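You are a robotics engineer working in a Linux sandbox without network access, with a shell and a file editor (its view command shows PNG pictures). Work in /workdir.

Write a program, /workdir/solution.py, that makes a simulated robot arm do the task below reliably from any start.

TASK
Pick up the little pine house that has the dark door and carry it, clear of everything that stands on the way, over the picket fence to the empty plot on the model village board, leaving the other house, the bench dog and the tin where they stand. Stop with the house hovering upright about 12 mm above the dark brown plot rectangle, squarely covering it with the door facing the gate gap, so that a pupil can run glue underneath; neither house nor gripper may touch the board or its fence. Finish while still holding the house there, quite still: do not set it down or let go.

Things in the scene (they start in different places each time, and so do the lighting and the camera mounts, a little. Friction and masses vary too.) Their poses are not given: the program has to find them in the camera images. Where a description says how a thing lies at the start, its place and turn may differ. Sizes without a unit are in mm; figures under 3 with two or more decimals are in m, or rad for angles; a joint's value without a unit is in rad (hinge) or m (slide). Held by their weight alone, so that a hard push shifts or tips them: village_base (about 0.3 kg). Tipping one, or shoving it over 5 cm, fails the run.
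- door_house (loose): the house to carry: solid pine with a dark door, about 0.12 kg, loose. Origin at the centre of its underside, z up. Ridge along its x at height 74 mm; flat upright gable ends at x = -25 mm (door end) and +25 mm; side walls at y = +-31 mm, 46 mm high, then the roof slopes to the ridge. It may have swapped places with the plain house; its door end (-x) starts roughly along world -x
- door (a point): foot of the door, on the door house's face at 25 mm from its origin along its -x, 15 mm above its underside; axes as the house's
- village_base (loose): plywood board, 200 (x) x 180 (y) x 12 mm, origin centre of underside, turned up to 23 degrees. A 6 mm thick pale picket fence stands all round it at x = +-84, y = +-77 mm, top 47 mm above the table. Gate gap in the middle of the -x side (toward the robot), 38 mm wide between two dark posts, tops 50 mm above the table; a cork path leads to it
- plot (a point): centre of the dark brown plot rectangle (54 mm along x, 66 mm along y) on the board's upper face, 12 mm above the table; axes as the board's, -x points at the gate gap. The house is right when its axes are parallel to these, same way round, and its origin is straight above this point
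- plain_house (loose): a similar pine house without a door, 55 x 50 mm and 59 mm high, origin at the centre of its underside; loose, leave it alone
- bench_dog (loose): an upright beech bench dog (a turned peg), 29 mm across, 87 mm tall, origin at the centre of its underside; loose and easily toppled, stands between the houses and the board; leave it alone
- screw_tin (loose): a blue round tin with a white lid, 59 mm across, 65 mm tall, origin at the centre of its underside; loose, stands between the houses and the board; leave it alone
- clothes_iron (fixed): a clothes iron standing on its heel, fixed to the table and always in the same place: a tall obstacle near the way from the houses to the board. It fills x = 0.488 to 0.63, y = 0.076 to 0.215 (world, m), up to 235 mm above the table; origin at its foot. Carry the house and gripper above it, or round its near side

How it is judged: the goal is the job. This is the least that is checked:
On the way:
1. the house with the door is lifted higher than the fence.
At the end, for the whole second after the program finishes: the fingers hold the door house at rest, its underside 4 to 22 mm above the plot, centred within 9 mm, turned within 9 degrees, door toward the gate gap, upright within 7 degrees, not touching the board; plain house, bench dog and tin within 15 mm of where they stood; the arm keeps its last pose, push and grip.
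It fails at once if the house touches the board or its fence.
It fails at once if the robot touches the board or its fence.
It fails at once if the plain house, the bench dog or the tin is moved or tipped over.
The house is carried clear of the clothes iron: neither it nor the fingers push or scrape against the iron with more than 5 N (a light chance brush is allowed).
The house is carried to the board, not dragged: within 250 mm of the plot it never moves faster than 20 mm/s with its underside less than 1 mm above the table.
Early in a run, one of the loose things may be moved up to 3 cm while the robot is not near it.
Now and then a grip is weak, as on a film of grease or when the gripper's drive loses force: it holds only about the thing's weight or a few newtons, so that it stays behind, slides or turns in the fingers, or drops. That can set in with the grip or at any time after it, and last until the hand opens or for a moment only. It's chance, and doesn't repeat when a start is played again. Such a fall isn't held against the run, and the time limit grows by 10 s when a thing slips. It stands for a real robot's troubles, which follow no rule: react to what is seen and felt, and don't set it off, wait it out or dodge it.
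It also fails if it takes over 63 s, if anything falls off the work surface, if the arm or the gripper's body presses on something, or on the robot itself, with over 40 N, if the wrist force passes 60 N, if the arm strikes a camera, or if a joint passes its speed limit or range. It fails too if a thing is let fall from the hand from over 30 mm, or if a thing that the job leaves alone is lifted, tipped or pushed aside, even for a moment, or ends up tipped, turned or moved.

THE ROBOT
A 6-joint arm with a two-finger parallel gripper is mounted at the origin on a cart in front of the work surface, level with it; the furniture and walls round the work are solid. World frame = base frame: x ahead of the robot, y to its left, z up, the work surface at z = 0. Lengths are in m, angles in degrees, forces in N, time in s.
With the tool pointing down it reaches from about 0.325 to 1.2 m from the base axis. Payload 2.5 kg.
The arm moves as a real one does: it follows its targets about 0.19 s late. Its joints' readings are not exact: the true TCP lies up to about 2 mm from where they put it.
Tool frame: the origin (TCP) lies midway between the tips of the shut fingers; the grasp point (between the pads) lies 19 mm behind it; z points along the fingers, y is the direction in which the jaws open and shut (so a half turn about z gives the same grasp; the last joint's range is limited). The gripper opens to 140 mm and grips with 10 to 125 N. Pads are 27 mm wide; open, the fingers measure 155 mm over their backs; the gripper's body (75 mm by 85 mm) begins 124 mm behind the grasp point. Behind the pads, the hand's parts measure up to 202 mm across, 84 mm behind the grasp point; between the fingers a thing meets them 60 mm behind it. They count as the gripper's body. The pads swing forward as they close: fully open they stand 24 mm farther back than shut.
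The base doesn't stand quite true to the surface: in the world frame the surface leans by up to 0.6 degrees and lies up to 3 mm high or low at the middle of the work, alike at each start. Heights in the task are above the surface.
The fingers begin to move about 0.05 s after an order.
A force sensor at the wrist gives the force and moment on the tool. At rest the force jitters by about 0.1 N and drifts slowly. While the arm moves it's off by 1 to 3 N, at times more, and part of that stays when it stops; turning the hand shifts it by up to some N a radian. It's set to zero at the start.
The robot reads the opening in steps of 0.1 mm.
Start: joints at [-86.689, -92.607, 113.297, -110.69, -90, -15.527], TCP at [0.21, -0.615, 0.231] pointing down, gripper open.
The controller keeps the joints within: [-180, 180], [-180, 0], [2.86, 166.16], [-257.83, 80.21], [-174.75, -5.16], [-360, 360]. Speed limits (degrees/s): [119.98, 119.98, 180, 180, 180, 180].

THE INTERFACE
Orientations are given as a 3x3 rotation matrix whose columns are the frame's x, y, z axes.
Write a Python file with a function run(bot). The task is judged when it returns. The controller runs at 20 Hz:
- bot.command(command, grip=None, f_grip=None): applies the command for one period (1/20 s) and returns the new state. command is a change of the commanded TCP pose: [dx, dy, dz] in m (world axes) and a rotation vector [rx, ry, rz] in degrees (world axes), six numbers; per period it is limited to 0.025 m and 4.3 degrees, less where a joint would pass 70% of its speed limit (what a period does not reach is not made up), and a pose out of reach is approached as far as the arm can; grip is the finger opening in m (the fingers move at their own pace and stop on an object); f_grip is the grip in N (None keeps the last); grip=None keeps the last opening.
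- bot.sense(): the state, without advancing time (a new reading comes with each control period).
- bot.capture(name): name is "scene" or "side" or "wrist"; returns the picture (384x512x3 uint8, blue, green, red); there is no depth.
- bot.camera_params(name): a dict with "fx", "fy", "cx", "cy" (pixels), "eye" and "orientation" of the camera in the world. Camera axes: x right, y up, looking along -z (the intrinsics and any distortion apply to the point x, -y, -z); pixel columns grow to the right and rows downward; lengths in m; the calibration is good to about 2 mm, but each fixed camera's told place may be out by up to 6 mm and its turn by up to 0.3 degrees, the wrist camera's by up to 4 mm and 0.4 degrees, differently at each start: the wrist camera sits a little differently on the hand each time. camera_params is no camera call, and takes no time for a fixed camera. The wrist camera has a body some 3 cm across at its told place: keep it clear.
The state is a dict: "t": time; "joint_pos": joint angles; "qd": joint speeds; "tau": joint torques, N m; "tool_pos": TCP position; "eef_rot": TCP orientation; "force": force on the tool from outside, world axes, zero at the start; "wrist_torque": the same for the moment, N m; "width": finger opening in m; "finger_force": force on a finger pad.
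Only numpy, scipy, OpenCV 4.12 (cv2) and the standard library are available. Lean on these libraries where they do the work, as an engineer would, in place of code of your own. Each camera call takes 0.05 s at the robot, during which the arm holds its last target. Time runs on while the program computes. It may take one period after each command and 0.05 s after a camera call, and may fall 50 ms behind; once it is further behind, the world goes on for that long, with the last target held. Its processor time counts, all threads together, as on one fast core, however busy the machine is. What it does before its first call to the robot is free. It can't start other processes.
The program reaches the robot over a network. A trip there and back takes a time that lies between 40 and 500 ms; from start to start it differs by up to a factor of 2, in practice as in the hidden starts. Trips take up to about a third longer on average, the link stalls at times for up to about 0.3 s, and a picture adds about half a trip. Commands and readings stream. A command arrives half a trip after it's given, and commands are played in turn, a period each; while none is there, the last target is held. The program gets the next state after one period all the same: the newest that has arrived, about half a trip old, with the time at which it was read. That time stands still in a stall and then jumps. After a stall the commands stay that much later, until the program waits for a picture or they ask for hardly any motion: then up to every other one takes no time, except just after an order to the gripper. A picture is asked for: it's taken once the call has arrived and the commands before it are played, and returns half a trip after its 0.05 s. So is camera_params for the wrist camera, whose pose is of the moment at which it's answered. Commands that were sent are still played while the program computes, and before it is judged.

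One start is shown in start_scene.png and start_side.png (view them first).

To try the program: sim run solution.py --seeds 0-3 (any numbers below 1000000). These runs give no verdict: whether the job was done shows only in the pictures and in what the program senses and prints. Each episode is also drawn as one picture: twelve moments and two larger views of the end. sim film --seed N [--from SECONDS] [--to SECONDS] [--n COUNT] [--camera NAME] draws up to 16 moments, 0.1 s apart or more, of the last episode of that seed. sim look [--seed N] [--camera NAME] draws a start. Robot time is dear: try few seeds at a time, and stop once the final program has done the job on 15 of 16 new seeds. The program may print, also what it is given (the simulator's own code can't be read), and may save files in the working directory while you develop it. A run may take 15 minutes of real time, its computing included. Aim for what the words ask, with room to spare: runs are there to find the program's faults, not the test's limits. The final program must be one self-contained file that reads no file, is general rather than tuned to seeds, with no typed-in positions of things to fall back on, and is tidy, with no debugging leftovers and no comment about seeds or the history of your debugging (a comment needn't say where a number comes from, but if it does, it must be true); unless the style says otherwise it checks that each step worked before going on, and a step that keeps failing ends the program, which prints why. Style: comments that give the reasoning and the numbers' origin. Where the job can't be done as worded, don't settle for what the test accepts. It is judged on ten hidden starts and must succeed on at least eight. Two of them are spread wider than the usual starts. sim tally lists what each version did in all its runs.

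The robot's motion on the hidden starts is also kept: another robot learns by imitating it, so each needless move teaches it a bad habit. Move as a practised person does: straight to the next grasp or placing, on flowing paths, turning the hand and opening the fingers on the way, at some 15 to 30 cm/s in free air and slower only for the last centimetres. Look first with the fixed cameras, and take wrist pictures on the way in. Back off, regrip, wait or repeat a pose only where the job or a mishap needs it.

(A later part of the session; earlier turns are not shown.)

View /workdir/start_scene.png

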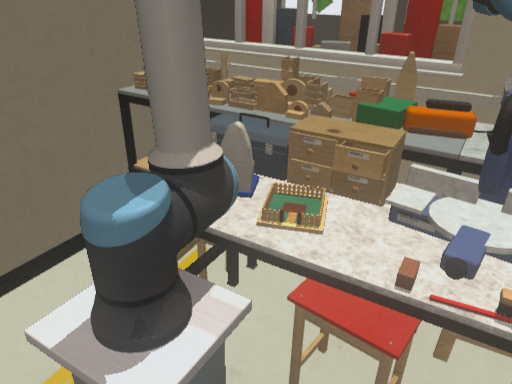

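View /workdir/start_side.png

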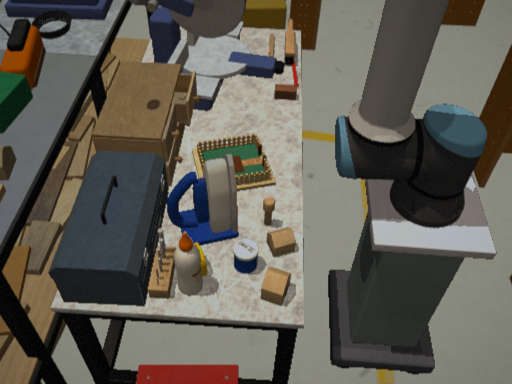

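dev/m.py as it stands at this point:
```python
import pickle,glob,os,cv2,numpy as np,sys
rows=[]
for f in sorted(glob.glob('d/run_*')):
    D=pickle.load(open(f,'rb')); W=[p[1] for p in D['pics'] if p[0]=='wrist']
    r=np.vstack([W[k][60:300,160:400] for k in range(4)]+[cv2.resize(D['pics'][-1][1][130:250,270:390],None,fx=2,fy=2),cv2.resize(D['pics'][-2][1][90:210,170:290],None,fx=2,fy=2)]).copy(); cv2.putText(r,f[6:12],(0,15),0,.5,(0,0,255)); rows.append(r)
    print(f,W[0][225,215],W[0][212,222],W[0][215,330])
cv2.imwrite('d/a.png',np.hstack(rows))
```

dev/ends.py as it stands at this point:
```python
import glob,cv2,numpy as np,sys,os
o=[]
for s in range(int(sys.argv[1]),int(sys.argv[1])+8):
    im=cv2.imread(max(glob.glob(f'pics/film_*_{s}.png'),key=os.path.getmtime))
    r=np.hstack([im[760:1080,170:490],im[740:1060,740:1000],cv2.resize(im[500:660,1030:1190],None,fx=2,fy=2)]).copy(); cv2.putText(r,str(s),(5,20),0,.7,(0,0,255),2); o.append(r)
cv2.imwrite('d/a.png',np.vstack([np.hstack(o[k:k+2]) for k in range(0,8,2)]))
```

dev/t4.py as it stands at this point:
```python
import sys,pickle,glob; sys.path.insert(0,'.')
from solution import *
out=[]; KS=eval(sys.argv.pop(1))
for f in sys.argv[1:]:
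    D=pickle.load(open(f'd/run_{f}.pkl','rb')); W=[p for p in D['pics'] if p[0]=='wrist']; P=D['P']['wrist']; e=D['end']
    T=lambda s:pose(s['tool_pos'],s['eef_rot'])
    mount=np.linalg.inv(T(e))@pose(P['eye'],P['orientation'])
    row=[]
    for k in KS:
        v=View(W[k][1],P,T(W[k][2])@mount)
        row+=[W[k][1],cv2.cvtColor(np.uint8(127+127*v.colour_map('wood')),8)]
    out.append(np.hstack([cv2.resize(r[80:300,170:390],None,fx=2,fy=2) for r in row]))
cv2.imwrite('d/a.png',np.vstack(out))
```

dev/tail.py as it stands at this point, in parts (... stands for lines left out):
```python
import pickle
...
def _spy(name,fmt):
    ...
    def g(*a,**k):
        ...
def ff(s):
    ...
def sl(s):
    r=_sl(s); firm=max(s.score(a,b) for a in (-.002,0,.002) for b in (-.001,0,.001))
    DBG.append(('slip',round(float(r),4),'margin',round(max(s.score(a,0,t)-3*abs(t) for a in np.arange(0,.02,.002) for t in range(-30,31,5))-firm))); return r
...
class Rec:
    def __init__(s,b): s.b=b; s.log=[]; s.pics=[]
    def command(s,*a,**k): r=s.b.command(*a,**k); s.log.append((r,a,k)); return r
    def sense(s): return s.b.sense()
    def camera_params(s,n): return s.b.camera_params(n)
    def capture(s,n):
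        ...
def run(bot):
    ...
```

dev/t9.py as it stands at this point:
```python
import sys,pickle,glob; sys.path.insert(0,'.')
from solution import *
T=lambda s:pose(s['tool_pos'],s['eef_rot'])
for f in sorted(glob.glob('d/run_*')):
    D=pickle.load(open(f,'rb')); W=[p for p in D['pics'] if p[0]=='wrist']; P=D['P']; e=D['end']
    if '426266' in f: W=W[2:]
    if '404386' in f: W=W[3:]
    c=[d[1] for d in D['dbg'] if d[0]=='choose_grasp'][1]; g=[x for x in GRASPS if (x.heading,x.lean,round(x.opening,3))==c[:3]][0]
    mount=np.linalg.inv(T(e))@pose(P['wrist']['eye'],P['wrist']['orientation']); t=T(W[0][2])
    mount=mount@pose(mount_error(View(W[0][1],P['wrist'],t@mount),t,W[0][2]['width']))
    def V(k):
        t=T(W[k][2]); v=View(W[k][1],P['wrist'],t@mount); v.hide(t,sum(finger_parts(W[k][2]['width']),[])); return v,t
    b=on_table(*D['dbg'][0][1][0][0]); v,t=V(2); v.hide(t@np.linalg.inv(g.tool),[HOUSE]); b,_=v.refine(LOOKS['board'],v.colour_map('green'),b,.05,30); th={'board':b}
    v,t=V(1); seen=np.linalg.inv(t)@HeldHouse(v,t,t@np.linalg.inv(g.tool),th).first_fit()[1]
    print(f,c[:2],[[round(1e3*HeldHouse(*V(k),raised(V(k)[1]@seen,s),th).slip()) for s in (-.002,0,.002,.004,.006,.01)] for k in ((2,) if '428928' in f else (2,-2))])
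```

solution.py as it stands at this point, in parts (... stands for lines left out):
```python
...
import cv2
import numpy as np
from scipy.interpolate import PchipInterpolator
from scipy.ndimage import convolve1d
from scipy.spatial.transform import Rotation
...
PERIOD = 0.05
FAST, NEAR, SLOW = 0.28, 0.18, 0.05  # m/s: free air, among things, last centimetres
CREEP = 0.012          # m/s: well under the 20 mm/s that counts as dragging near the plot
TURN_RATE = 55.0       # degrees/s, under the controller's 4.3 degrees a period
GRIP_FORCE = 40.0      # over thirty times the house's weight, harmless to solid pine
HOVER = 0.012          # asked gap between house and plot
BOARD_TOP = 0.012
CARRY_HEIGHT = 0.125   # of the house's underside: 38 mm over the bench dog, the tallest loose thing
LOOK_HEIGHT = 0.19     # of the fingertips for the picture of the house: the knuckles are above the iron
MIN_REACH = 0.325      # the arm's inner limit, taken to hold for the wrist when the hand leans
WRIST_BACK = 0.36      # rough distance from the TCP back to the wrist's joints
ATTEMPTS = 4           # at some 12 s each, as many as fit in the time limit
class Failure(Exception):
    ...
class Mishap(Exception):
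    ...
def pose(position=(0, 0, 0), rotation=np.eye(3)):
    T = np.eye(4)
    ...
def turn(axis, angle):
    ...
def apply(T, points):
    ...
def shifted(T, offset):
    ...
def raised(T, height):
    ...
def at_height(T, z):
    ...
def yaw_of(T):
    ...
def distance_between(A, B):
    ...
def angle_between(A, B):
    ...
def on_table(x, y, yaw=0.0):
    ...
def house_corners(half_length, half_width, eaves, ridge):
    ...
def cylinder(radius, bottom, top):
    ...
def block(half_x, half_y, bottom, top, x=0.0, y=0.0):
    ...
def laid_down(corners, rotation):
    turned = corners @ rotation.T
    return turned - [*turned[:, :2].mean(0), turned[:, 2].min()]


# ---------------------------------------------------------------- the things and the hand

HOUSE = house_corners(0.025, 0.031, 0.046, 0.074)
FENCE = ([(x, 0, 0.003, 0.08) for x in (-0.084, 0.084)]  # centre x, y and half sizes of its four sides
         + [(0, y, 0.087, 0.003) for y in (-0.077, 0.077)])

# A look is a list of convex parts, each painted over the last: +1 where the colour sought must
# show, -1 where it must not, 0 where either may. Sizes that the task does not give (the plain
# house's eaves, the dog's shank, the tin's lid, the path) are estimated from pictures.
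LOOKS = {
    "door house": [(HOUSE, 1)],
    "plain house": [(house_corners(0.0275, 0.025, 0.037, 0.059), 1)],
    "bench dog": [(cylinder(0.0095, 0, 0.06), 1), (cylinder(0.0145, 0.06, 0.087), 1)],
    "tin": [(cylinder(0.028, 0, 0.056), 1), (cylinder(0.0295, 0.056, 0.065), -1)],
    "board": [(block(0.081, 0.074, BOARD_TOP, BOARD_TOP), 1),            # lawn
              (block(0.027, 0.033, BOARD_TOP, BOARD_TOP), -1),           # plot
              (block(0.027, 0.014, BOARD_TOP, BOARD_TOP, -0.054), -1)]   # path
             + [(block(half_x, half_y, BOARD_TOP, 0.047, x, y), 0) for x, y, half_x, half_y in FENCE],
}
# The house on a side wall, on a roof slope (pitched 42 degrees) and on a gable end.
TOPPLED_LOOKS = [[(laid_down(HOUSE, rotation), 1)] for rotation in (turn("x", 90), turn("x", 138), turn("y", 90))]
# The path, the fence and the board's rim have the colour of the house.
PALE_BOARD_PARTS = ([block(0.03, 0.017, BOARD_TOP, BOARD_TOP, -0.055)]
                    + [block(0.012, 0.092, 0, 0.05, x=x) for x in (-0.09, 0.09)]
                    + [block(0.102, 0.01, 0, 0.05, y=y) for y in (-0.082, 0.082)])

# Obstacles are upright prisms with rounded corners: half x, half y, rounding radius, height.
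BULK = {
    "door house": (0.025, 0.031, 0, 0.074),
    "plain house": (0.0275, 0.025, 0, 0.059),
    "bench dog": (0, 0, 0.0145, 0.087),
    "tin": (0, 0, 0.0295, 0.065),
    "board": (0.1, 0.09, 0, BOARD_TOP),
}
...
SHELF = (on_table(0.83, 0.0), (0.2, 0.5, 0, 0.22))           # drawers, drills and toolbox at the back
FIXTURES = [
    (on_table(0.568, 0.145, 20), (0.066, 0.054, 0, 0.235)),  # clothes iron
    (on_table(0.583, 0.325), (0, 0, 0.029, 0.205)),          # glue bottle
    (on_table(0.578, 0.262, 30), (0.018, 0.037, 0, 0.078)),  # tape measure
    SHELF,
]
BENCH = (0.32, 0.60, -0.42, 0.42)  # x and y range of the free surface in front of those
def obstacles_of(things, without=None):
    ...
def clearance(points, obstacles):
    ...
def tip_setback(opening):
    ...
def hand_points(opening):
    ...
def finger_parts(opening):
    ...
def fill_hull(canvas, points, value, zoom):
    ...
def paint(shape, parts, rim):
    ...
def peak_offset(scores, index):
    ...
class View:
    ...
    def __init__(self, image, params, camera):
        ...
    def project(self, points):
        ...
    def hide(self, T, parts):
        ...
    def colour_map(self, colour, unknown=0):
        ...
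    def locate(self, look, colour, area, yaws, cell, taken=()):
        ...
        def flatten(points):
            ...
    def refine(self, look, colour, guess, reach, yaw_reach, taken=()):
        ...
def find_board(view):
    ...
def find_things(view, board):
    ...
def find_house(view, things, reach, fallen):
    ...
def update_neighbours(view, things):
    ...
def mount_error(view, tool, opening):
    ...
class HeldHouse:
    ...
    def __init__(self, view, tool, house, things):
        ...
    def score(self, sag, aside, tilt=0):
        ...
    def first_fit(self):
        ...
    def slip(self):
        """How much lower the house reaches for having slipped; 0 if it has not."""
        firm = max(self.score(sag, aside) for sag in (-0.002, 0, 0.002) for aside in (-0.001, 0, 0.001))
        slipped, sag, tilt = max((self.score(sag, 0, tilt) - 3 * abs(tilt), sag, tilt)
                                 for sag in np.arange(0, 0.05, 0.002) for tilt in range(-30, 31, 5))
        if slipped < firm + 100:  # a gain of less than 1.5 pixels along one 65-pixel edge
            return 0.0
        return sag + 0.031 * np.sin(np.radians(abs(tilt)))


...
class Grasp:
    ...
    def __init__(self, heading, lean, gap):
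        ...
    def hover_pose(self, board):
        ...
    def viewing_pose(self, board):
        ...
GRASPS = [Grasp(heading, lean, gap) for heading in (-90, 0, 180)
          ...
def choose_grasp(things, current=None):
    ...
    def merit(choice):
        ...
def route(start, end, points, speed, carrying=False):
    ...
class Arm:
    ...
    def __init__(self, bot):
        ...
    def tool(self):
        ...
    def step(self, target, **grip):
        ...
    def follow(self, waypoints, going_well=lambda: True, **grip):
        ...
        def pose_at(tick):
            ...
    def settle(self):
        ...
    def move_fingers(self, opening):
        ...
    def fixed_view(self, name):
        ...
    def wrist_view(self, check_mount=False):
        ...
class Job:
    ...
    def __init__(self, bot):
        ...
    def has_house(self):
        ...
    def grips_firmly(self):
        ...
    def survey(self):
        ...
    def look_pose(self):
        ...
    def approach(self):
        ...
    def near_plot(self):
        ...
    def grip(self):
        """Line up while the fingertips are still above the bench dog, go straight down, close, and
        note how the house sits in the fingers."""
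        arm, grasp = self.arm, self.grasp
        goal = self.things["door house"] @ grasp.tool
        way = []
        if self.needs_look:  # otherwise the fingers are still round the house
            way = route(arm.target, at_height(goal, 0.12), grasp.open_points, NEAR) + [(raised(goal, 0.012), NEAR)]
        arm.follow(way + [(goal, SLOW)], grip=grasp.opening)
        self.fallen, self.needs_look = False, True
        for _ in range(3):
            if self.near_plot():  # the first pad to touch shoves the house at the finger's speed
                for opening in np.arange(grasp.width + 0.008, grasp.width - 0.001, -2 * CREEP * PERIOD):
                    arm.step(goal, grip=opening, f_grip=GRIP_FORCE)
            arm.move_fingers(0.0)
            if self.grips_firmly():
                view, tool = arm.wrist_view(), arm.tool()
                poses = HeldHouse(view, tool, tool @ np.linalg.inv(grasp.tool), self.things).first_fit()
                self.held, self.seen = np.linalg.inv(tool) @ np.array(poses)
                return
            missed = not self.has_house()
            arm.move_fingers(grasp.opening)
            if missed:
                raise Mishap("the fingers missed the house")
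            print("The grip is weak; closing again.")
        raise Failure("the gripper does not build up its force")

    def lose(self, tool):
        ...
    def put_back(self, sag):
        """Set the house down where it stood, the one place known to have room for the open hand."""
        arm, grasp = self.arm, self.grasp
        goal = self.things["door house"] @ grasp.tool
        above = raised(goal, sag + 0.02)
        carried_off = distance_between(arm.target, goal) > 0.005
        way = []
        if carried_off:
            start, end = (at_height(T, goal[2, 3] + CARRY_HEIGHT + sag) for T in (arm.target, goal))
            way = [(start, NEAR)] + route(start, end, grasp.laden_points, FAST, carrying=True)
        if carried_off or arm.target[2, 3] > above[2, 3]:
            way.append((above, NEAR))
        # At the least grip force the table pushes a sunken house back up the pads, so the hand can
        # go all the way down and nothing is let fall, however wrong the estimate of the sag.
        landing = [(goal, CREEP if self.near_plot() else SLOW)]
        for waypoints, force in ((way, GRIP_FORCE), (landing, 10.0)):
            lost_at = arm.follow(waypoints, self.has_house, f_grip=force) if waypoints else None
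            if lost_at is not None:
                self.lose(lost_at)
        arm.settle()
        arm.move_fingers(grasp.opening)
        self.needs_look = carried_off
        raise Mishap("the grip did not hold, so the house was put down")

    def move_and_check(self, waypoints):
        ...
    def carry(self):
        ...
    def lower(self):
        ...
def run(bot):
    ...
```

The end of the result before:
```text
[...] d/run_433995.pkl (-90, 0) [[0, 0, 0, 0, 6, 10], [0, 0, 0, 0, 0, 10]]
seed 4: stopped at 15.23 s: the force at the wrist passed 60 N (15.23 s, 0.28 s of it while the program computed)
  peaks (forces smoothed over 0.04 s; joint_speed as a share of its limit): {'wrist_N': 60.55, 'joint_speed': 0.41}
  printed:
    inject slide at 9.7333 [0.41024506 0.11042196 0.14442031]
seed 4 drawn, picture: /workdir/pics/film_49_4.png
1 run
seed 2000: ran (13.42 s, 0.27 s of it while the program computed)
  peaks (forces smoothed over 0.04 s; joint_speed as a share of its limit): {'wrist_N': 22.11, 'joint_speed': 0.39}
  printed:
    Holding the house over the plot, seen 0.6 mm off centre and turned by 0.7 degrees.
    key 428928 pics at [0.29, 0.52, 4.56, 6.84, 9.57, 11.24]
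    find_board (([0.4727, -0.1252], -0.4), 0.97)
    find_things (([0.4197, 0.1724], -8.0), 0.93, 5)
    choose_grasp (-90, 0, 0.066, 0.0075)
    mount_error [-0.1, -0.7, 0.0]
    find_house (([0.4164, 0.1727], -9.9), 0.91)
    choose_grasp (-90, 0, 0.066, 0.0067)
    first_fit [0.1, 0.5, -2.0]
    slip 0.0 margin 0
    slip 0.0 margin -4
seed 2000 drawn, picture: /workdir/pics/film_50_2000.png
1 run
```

```bash
cd /workdir; python3 - <<'E'
s=open('solution.py').read()
def rep(a,b):
    global s
    assert s.count(a)==1,a
    s=s.replace(a,b)
a=s.index('        goal = self.things["door house"] @ grasp.tool\n        above'); b=s.index("        arm.settle()\n        arm.move_fingers(grasp.opening)")
s=s[:a]+'''        # Arm and table are so stiff that an early touch would pass the wrist's force limit. The house
        # is let go 8 mm up, which covers a sag too small to be seen and is a harmless fall.
        goal = raised(self.things["door house"] @ grasp.tool, sag + 0.008)
        carried_off = distance_between(arm.target, goal) > 0.005
        way = []
        if carried_off:
            start, end = (at_height(T, goal[2, 3] + CARRY_HEIGHT) for T in (arm.target, goal))
            way = [(start, NEAR)] + route(start, end, grasp.laden_points, FAST, carrying=True)
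        height = CARRY_HEIGHT if carried_off else arm.target[2, 3] - goal[2, 3]
        way += [(raised(goal, step), speed) for step, speed in ((0.015, NEAR), (0, SLOW)) if step < height]
        lost_at = arm.follow(way, self.has_house) if way else None
        if lost_at is not None:
            self.lose(lost_at)
'''+s[b:]
rep("for sag in (-0.002, 0, 0.002) for aside in (-0.001, 0, 0.001))","for sag in (-0.001, 0, 0.001) for aside in (-0.0005, 0, 0.0005))")
rep('''        if slipped < firm + 100:  # a gain of less than 1.5 pixels along one 65-pixel edge''','''        if slipped < firm + 80:  # 2 pixels along the 40 or so of an edge that show between the fingers''')
open('solution.py','w').write(s)
t=open('dev/tail.py').read().replace("(-.002,0,.002) for b in (-.001,0,.001)","(-.001,0,.001) for b in (-.0005,0,.0005)"); open('dev/tail.py','w').write(t)
E
rm d/run_404386.pkl; python3 dev/t9.py
for ms in slide:4 weak:10; do m=${ms%:*}; (cat solution.py dev/tail.py; echo "MODE='$m'"; cat dev/inj.py) > dev/i_$m.py; sim run dev/i_$m.py --seeds ${ms#*:}; done; sed -n '/def put_back/,/raise Mishap/p' solution.py
```

```text
d/run_400636.pkl (-90, 0) [[0, 0, 0, 6, 8, 12], [0, 0, 0, 0, 0, 0]]
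d/run_416072.pkl (180, 0) [[0, 0, 0, 0, 0, 0], [0, 0, 0, 0, 6, 10]]
d/run_426108.pkl (-90, 0) [[0, 0, 0, 0, 6, 10], [0, 0, 0, 0, 0, 0]]
d/run_426266.pkl (-90, 0) [[0, 0, 0, 4, 6, 10], [0, 0, 0, 0, 0, 0]]
d/run_428928.pkl (-90, 0) [[0, 0, 0, 0, 6, 10]]
d/run_433995.pkl (-90, 0) [[0, 0, 0, 4, 6, 10], [0, 0, 0, 0, 6, 10]]
seed 4: ran (26.77 s, 0.46 s of it while the program computed)
  peaks (forces smoothed over 0.04 s; joint_speed as a share of its limit): {'wrist_N': 12.56, 'joint_speed': 0.41}
  printed:
    inject slide at 9.7333 [0.41024506 0.11042196 0.14442031]
    Mishap: the grip did not hold, so the house was put down.
    Holding the house over the plot, seen 0.3 mm off centre and turned by 1.0 degrees.
    key 404386 pics at [0.28, 0.51, 5.3, 7.53, 11.22, 16.98, 19.2, 22.83, 24.57]
    find_board (([0.4887, -0.1798], -19.8), 0.96)
    find_things (([0.4378, 0.3408], 3.6), 0.93, 5)
    choose_grasp (-90, 0, 0.076, 0.0461)
    mount_error [-0.7, -2.4, 0.0]
    find_house (([0.4293, 0.3569], 3.0), 0.93)
    choose_grasp (-90, 0, 0.076, 0.0561)
    first_fit [-0.0, 0.5, -5.0]
    slip 0.014 margin 486
    mount_error [0.0, 0.2, 0.0]
    find_house (([0.428, 0.3599], 2.1), 0.95)
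    choose_grasp (-90, 0, 0.076, 0.058)
    first_fit [-0.0, 0.5, -4.0]
    slip 0.0 margin -6
    slip 0.0 margin -8
seed 4 drawn, picture: /workdir/pics/film_51_4.png
1 run
seed 10: ran (24.23 s, 0.31 s of it while the program computed)
  peaks (forces smoothed over 0.04 s; joint_speed as a share of its limit): {'wrist_N': 11.5, 'joint_speed': 0.39}
  printed:
    inject weak at 9.1583 [0.42325033 0.09194327 0.1440968 ]
    Mishap: the grip did not hold, so the house was put down.
    Holding the house over the plot, seen 0.6 mm off centre and turned by 0.5 degrees.
    key 412326 pics at [0.25, 0.43, 4.94, 7.16, 10.03, 15.16, 17.35, 20.46, 22.16]
    find_board (([0.4968, -0.1036], -16.6), 0.96)
    find_things (([0.3731, 0.3046], 20.3), 0.91, 5)
    choose_grasp (-90, 0, 0.076, 0.0327)
    mount_error [1.9, 0.8, 0.0]
    find_house (([0.3749, 0.2968], 22.6), 0.97)
    choose_grasp (-90, 0, 0.076, 0.0343)
    first_fit [-0.2, 0.5, -3.0]
    slip 0.0 margin 13
    mount_error [0.0, -0.1, 0.0]
    find_house (([0.3733, 0.2958], 21.8), 0.96)
    choose_grasp (-90, 0, 0.076, 0.034)
    first_fit [-0.4, 0.9, -4.0]
    slip 0.0 margin -1
    slip 0.0 margin -2
seed 10 drawn, picture: /workdir/pics/film_52_10.png
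1 run
    def put_back(self, sag):
        """Set the house down where it stood, the one place known to have room for the open hand."""
        arm, grasp = self.arm, self.grasp
        # Arm and table are so stiff that an early touch would pass the wrist's force limit. The house
        # is let go 8 mm up, which covers a sag too small to be seen and is a harmless fall.
        goal = raised(self.things["door house"] @ grasp.tool, sag + 0.008)
        carried_off = distance_between(arm.target, goal) > 0.005
        way = []
        if carried_off:
            start, end = (at_height(T, goal[2, 3] + CARRY_HEIGHT) for T in (arm.target, goal))
            way = [(start, NEAR)] + route(start, end, grasp.laden_points, FAST, carrying=True)
        height = CARRY_HEIGHT if carried_off else arm.target[2, 3] - goal[2, 3]
        way += [(raised(goal, step), speed) for step, speed in ((0.015, NEAR), (0, SLOW)) if step < height]
        lost_at = arm.follow(way, self.has_house) if way else None
        if lost_at is not None:
            self.lose(lost_at)
        arm.settle()
        arm.move_fingers(grasp.opening)
        self.needs_look = carried_off
        raise Mishap("the grip did not hold, so the house was put down")
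```

```bash
cd /workdir; sed -i 's/block(0.012, 0.092, 0, 0.05, x=x)/block(0.012, 0.092, BOARD_TOP, 0.05, x=x)/; s/block(0.102, 0.01, 0, 0.05, y=y)/block(0.102, 0.01, BOARD_TOP, 0.05, y=y)/' solution.py; sed -i "s/if '404386' in f/if '404386' in f or '412326' in f/" dev/t9.py; python3 dev/t9.py; awk 'length>120' solution.py; sim run solution.py --seeds 3000-3007 | grep -v drawn; python3 dev/ends.py 3000
```

View /workdir/d/a.png

```text
d/run_400636.pkl (-90, 0) [[0, 0, 0, 6, 8, 12], [0, 0, 0, 4, 6, 10]]
d/run_404386.pkl (-90, 0) [[0, 0, 0, 6, 8, 12], [0, 0, 0, 6, 8, 12]]
d/run_412326.pkl (-90, 0) [[0, 0, 0, 4, 6, 10], [0, 0, 0, 0, 6, 10]]
d/run_416072.pkl (180, 0) [[0, 0, 0, 0, 0, 0], [0, 0, 0, 0, 6, 10]]
d/run_426108.pkl (-90, 0) [[0, 0, 0, 0, 6, 10], [0, 0, 0, 0, 0, 8]]
d/run_426266.pkl (-90, 0) [[0, 0, 0, 4, 6, 10], [0, 0, 0, 0, 6, 10]]
d/run_428928.pkl (-90, 0) [[0, 0, 0, 0, 6, 10]]
d/run_433995.pkl (-90, 0) [[0, 0, 0, 4, 6, 10], [0, 0, 0, 0, 6, 10]]
seed 3000: ran (13.12 s, 0.16 s of it while the program computed)
  peaks (forces smoothed over 0.04 s; joint_speed as a share of its limit): {'wrist_N': 11.0, 'joint_speed': 0.41}
  printed:
    Holding the house over the plot, seen 0.5 mm off centre and turned by 0.6 degrees.
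seed 3001: ran (13.84 s, 0.23 s of it while the program computed)
  peaks (forces smoothed over 0.04 s; joint_speed as a share of its limit): {'wrist_N': 13.5, 'joint_speed': 0.37}
  printed:
    Holding the house over the plot, seen 1.0 mm off centre and turned by 0.8 degrees.
seed 3002: ran (14.27 s, 0.24 s of it while the program computed)
  peaks (forces smoothed over 0.04 s; joint_speed as a share of its limit): {'wrist_N': 9.79, 'joint_speed': 0.44}
  printed:
    Holding the house over the plot, seen 1.3 mm off centre and turned by 2.2 degrees.
seed 3003: ran (19.77 s, 0.25 s of it while the program computed)
  peaks (forces smoothed over 0.04 s; joint_speed as a share of its limit): {'wrist_N': 10.98, 'joint_speed': 0.41}
  printed:
    Mishap: the house slipped out of the fingers.
    Holding the house over the plot, seen 0.2 mm off centre and turned by 0.0 degrees.
seed 3004: ran (12.75 s, 0.12 s of it while the program computed)
  peaks (forces smoothed over 0.04 s; joint_speed as a share of its limit): {'wrist_N': 12.75, 'joint_speed': 0.4}
  printed:
    Holding the house over the plot, seen 1.4 mm off centre and turned by 0.7 degrees.
seed 3005: ran (12.97 s, 0.12 s of it while the program computed)
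  peaks (forces smoothed over 0.04 s; joint_speed as a share of its limit): {'wrist_N': 12.67, 'joint_speed': 0.41}
  printed:
    Holding the house over the plot, seen 1.5 mm off centre and turned by 0.6 degrees.
seed 3006: ran (13.9 s, 0.22 s of it while the program computed)
  peaks (forces smoothed over 0.04 s; joint_speed as a share of its limit): {'wrist_N': 13.49, 'joint_speed': 0.4}
  printed:
    Holding the house over the plot, seen 0.6 mm off centre and turned by 1.0 degrees.
seed 3007: ran (24.07 s, 0.23 s of it while the program computed)
  peaks (forces smoothed over 0.04 s; joint_speed as a share of its limit): {'wrist_N': 12.03, 'joint_speed': 0.41}
  printed:
    Mishap: the grip did not hold, so the house was put down.
    Holding the house over the plot, seen 0.1 mm off centre and turned by 0.5 degrees.
8 run
```

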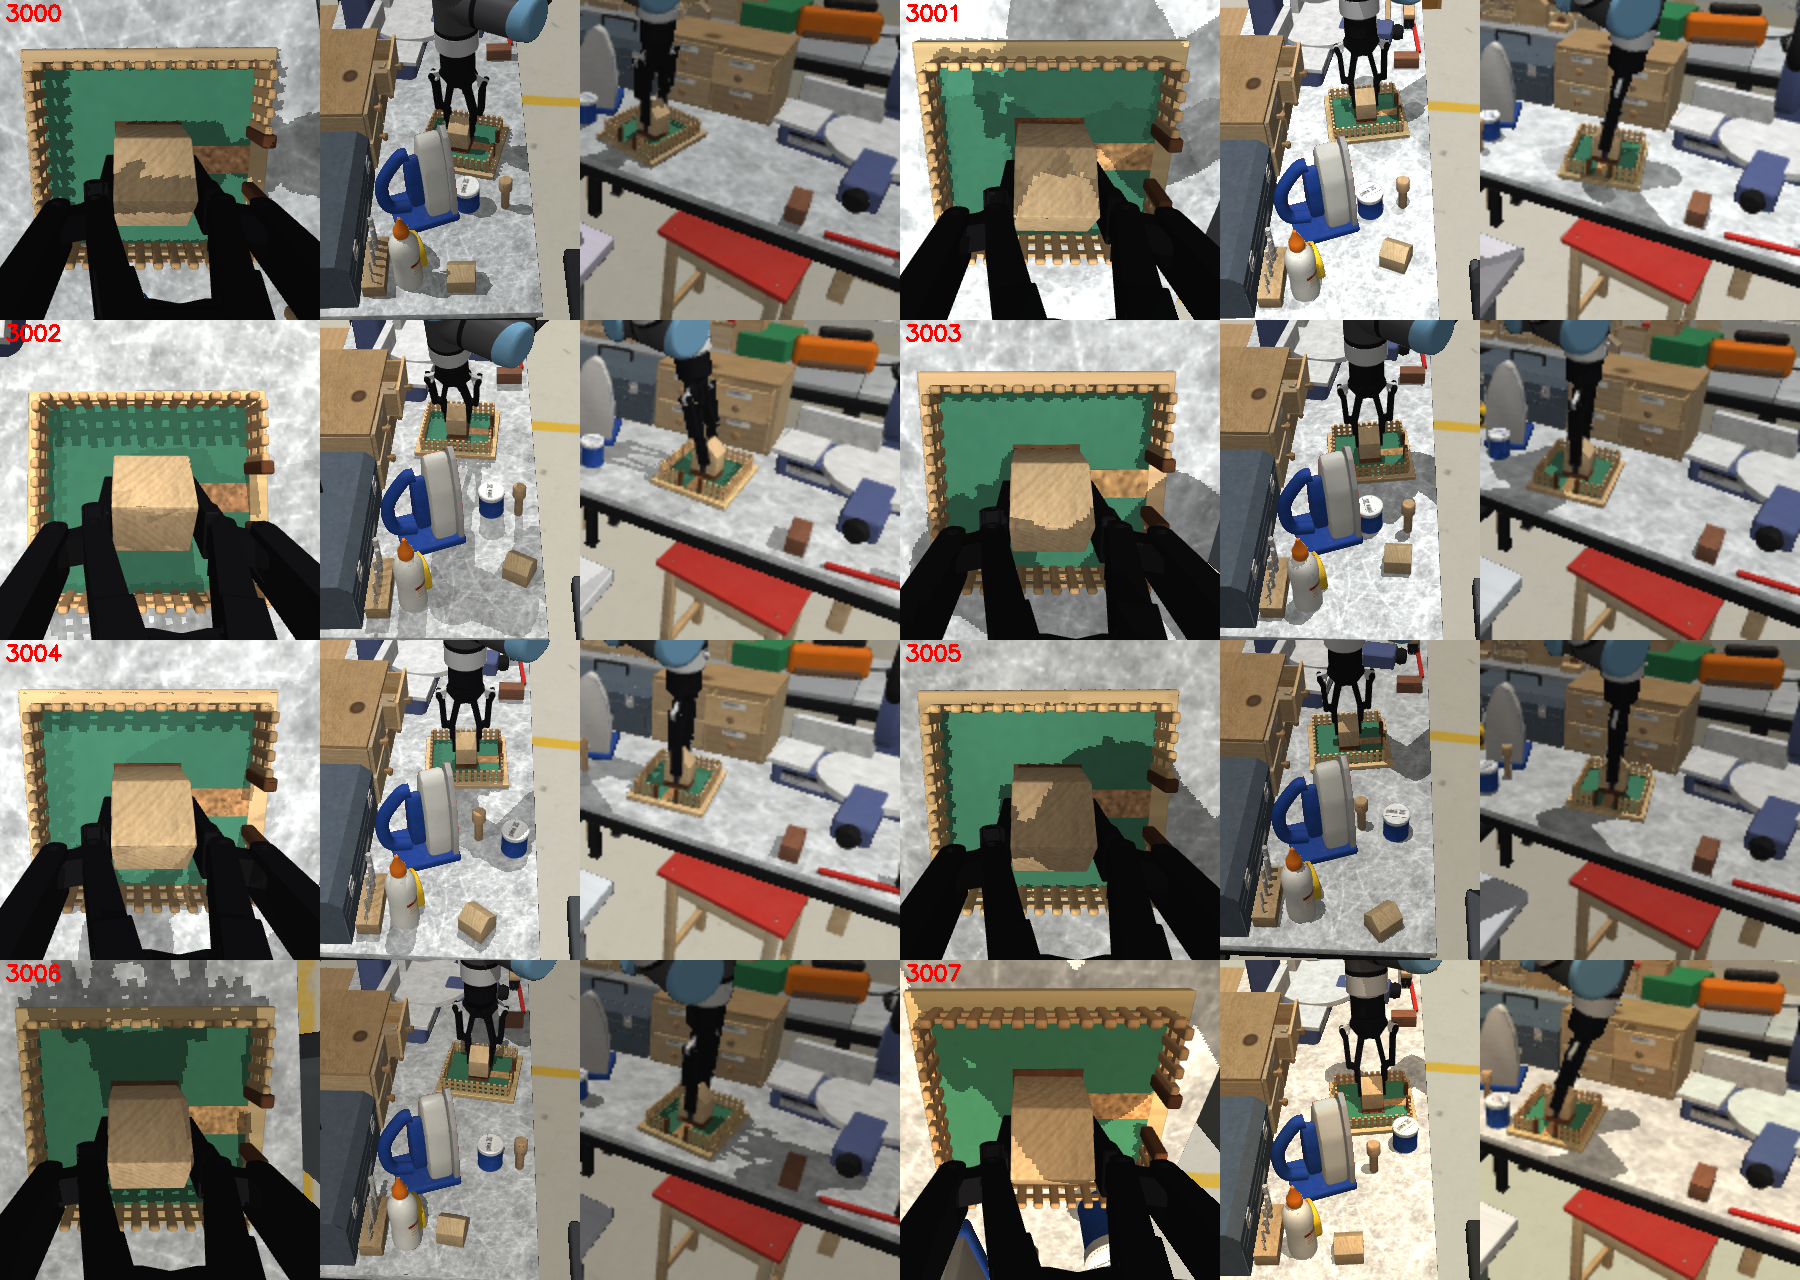

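```bash
cd /workdir; f=$(sim film --seed 3003 --from 7 --to 12 --n 12 --camera wrist | awk '{print $NF}' | tail -1); cp $f d/b.png; f=$(sim film --seed 3007 --from 6.8 --to 14.5 --n 16 --camera wrist | awk '{print $NF}' | tail -1); cp $f d/c.png
```

View /workdir/d/b.png

View /workdir/d/c.png

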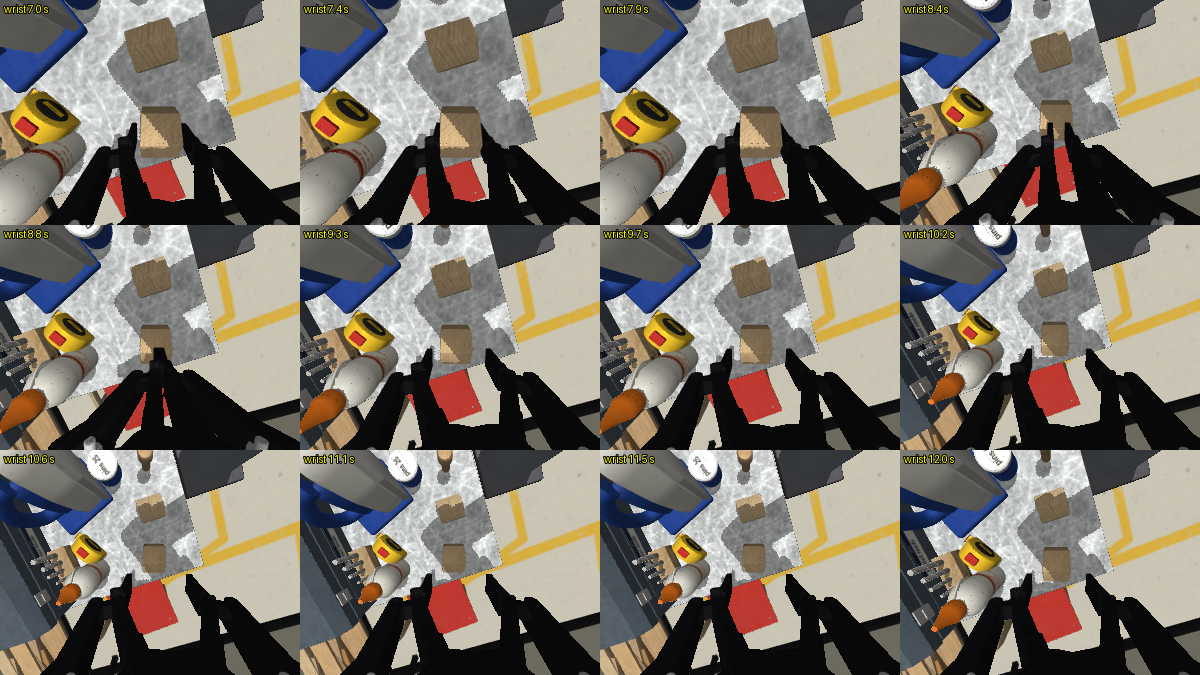

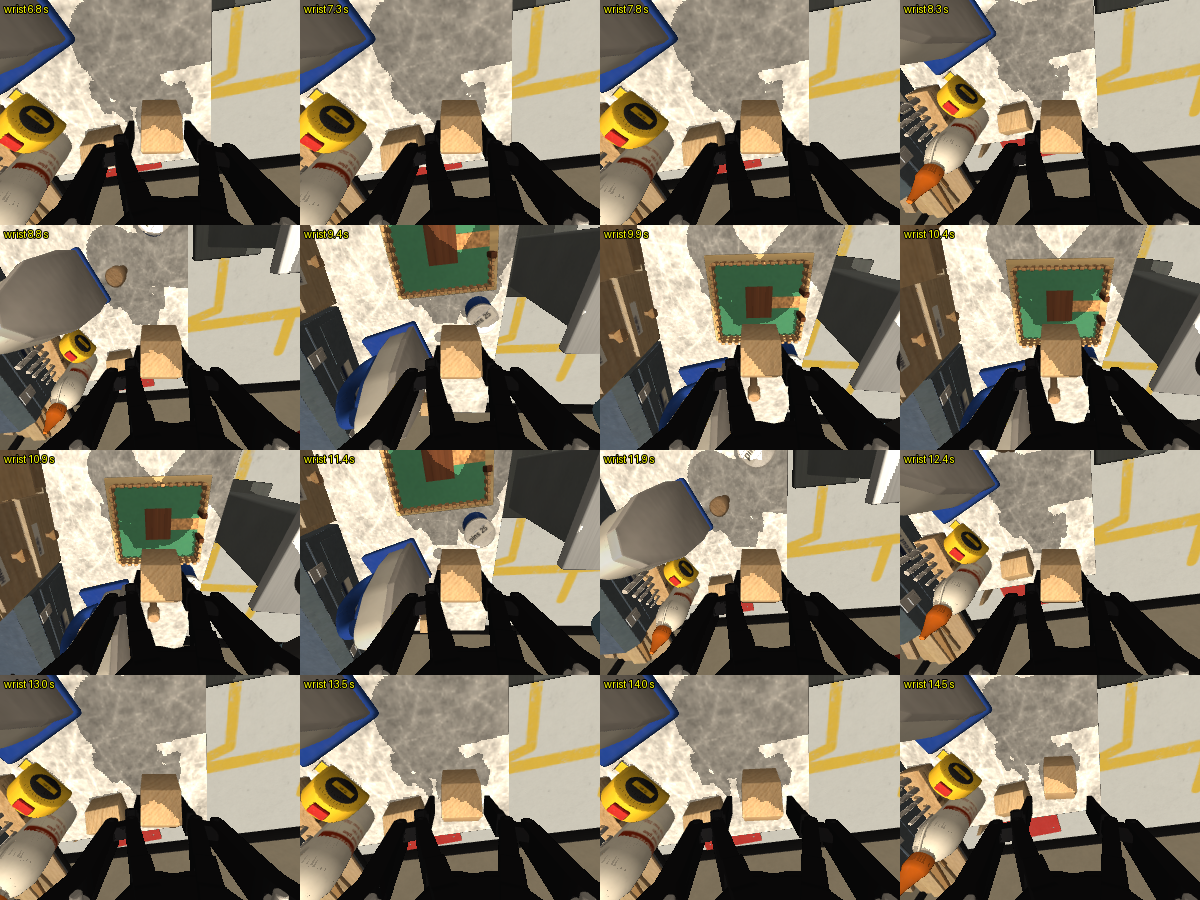

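```bash
cd /workdir; cat solution.py dev/tail.py > dev/a.py; sim run dev/a.py --seeds 3007 | tee d/o.txt; K=$(awk '/key/{print $2}' d/o.txt); python3 dev/t4.py "(1,2)" $K
```

View /workdir/d/a.png

```text
seed 3007: ran (14.33 s, 0.26 s of it while the program computed)
  peaks (forces smoothed over 0.04 s; joint_speed as a share of its limit): {'wrist_N': 12.13, 'joint_speed': 0.41}
  printed:
    Holding the house over the plot, seen 0.1 mm off centre and turned by 0.6 degrees.
    key 409823 pics at [0.36, 0.59, 5.04, 7.28, 10.38, 12.08]
    find_board (([0.4724, -0.0935], 6.4), 0.96)
    find_things (([0.4005, 0.2981], -8.6), 0.94, 5)
    choose_grasp (-90, 0, 0.066, 0.0146)
    mount_error [-0.9, -1.8, 0.0]
    find_house (([0.4038, 0.2988], -9.4), 0.95)
    choose_grasp (-90, -16, 0.076, 0.0077)
    first_fit [0.3, 2.0, -2.0]
    slip 0.0 margin 0
    slip 0.0 margin 0
seed 3007 drawn, picture: /workdir/pics/film_61_3007.png
1 run
```

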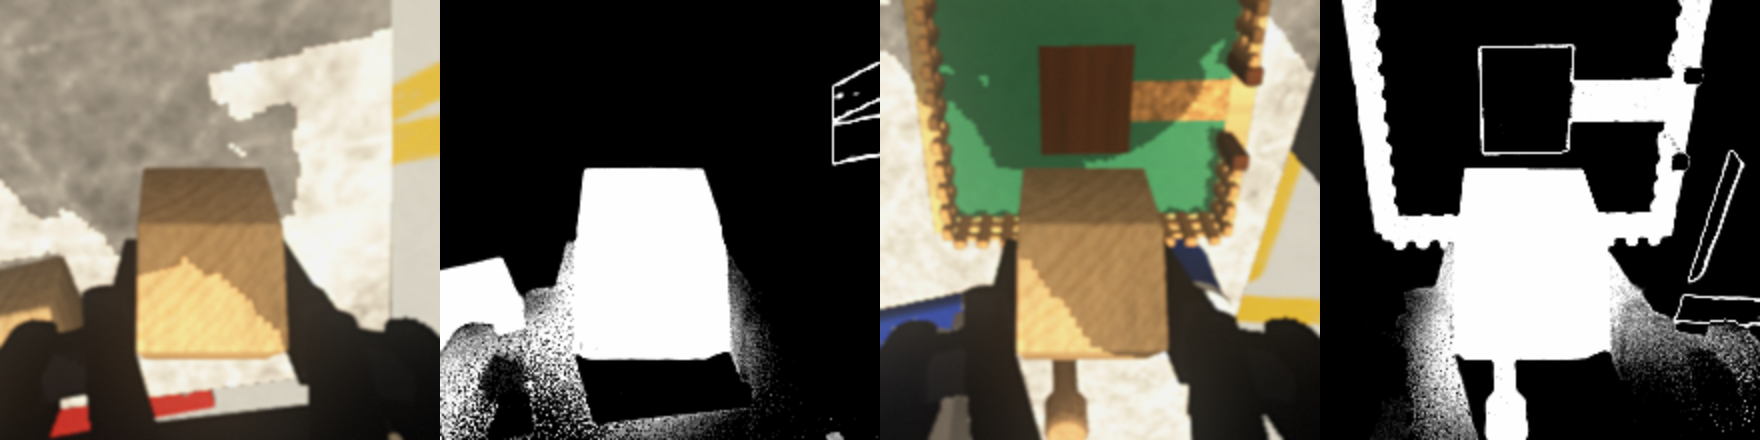

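```bash
cd /workdir; sim run solution.py --seeds 3008-3015 | grep -v drawn; python3 dev/ends.py 3008; sim tally | tail -25; grep -n -i "seed\|debug\|DBG\|open(" solution.py
```

View /workdir/d/a.png

```text
seed 3008: ran (14.69 s, 0.31 s of it while the program computed)
  peaks (forces smoothed over 0.04 s; joint_speed as a share of its limit): {'wrist_N': 9.83, 'joint_speed': 0.44}
  printed:
    Holding the house over the plot, seen 1.4 mm off centre and turned by 0.9 degrees.
seed 3009: ran (24.17 s, 0.42 s of it while the program computed)
  peaks (forces smoothed over 0.04 s; joint_speed as a share of its limit): {'wrist_N': 12.96, 'joint_speed': 0.41}
  printed:
    Mishap: the grip did not hold, so the house was put down.
    Holding the house over the plot, seen 0.2 mm off centre and turned by 0.7 degrees.
seed 3010: ran (13.05 s, 0.19 s of it while the program computed)
  peaks (forces smoothed over 0.04 s; joint_speed as a share of its limit): {'wrist_N': 10.34, 'joint_speed': 0.41}
  printed:
    Holding the house over the plot, seen 0.8 mm off centre and turned by 1.2 degrees.
seed 3011: ran (12.77 s, 0.13 s of it while the program computed)
  peaks (forces smoothed over 0.04 s; joint_speed as a share of its limit): {'wrist_N': 12.21, 'joint_speed': 0.4}
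  printed:
    Holding the house over the plot, seen 1.9 mm off centre and turned by 0.5 degrees.
seed 3012: ran (12.98 s, 0.12 s of it while the program computed)
  peaks (forces smoothed over 0.04 s; joint_speed as a share of its limit): {'wrist_N': 13.94, 'joint_speed': 0.41}
  printed:
    Holding the house over the plot, seen 1.1 mm off centre and turned by 1.7 degrees.
seed 3013: ran (13.37 s, 0.16 s of it while the program computed)
  peaks (forces smoothed over 0.04 s; joint_speed as a share of its limit): {'wrist_N': 15.03, 'joint_speed': 0.4}
  printed:
    Holding the house over the plot, seen 0.3 mm off centre and turned by 0.7 degrees.
seed 3014: ran (12.84 s, 0.23 s of it while the program computed)
  peaks (forces smoothed over 0.04 s; joint_speed as a share of its limit): {'wrist_N': 14.49, 'joint_speed': 0.39}
  printed:
    Holding the house over the plot, seen 0.7 mm off centre and turned by 0.9 degrees.
seed 3015: ran (13.93 s, 0.27 s of it while the program computed)
  peaks (forces smoothed over 0.04 s; joint_speed as a share of its limit): {'wrist_N': 15.05, 'joint_speed': 0.39}
  printed:
    Holding the house over the plot, seen 2.4 mm off centre and turned by 2.2 degrees.
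8 run
versions 1-8: 23 runs
version 9, dev/i_weakend.py: 1 runs, on seeds 6; peak wrist force 13 N, highest fall 0 mm, largest shift of a thing to be left alone 0 mm
version 10, dev/i_dip.py: 1 runs, on seeds 7; peak wrist force 11 N, highest fall 0 mm, largest shift of a thing to be left alone 0 mm
version 11, dev/i_slide.py: 1 runs, on seeds 4; peak wrist force 13 N, highest fall 2 mm, largest shift of a thing to be left alone 0 mm
version 12, dev/i_lowdrop.py: 1 runs, on seeds 8; peak wrist force 6 N, highest fall 10 mm, largest shift of a thing to be left alone 0 mm
version 13, dev/a.py: 5 runs, on seeds 6,21,29,102,2000; peak wrist force 23 N, highest fall 8 mm, largest shift of a thing to be left alone 0 mm
version 14, solution.py: 16 runs, on seeds 2000-2015; peak wrist force 22 N, highest fall 7 mm, largest shift of a thing to be left alone 0 mm
version 15, dev/i_slide.py: 1 runs, on seeds 4; peak wrist force 60 N, highest fall 2 mm, largest shift of a thing to be left alone 0 mm
version 16, dev/a.py: 1 runs, on seeds 2000; peak wrist force 22 N, highest fall 0 mm, largest shift of a thing to be left alone 0 mm
version 17, dev/i_slide.py: 1 runs, on seeds 4; peak wrist force 13 N, highest fall 2 mm, largest shift of a thing to be left alone 0 mm
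version 18, dev/i_weak.py: 1 runs, on seeds 10; peak wrist force 12 N, highest fall 2 mm, largest shift of a thing to be left alone 0 mm
version 19, solution.py as it stands: 16 runs, on seeds 3000-3015; peak wrist force 15 N, highest fall 4 mm, largest shift of a thing to be left alone 0 mm
version 20, dev/a.py: 1 runs, on seeds 3007; peak wrist force 12 N, highest fall 0 mm, largest shift of a thing to be left alone 0 mm
```

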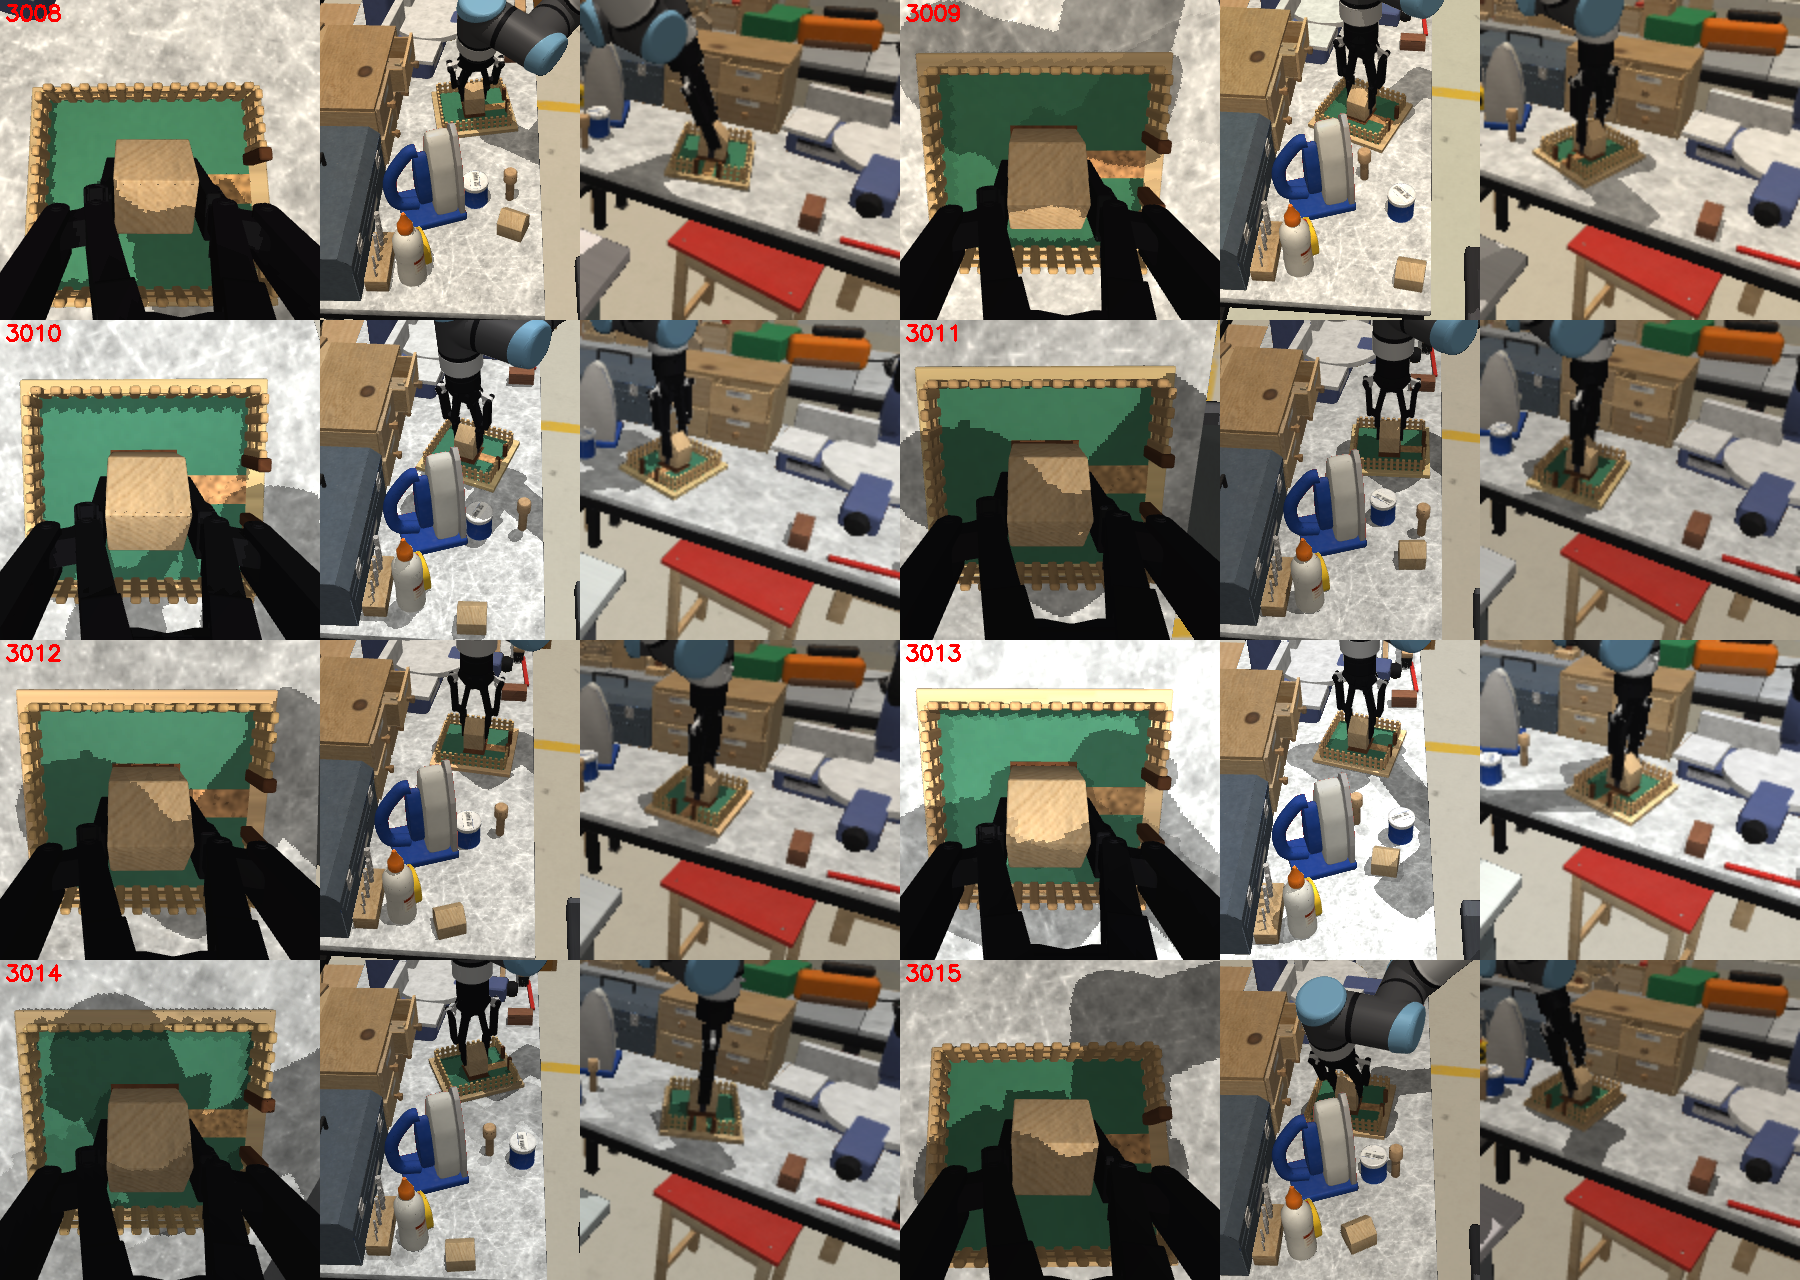

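```bash
cd /workdir; f=$(sim film --seed 3009 --from 6.8 --to 12 --n 12 --camera wrist | awk '{print $NF}' | tail -1); cp $f d/c.png; sim run dev/a.py --seeds 3009 | tee d/o.txt; K=$(awk '/key/{print $2}' d/o.txt); python3 dev/t4.py "(1,2)" $K
```

View /workdir/d/c.png

View /workdir/d/a.png

```text
seed 3009: ran (14.77 s, 0.35 s of it while the program computed)
  peaks (forces smoothed over 0.04 s; joint_speed as a share of its limit): {'wrist_N': 13.2, 'joint_speed': 0.41}
  printed:
    Holding the house over the plot, seen 0.2 mm off centre and turned by 0.6 degrees.
    key 396631 pics at [0.29, 0.52, 5.07, 7.37, 10.81, 12.55]
    find_board (([0.5061, -0.1149], -21.9), 0.96)
    find_things (([0.479, 0.296], 20.9), 0.94, 5)
    choose_grasp (-90, 0, 0.076, 0.0103)
    mount_error [1.4, 1.4, 0.0]
    find_house (([0.4668, 0.3211], 20.2), 0.94)
    choose_grasp (-90, 0, 0.076, 0.0155)
    first_fit [-0.3, 0.9, -4.0]
    slip 0.0 margin -8
    slip 0.0 margin -2
seed 3009 drawn, picture: /workdir/pics/film_70_3009.png
1 run
```

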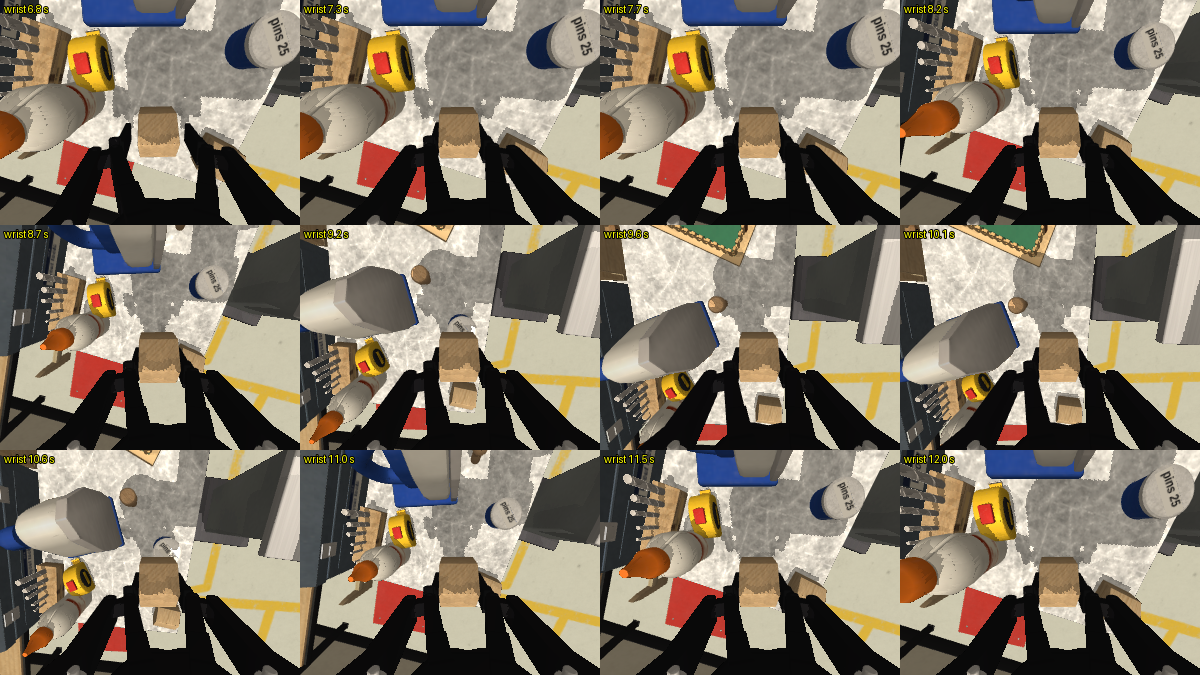

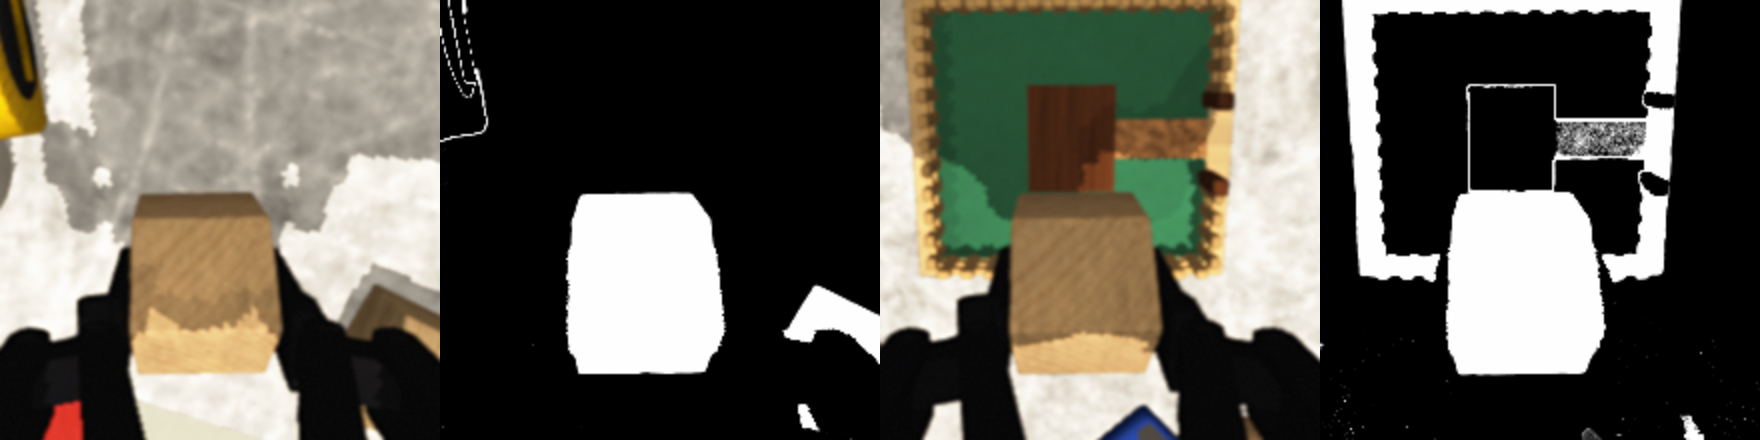

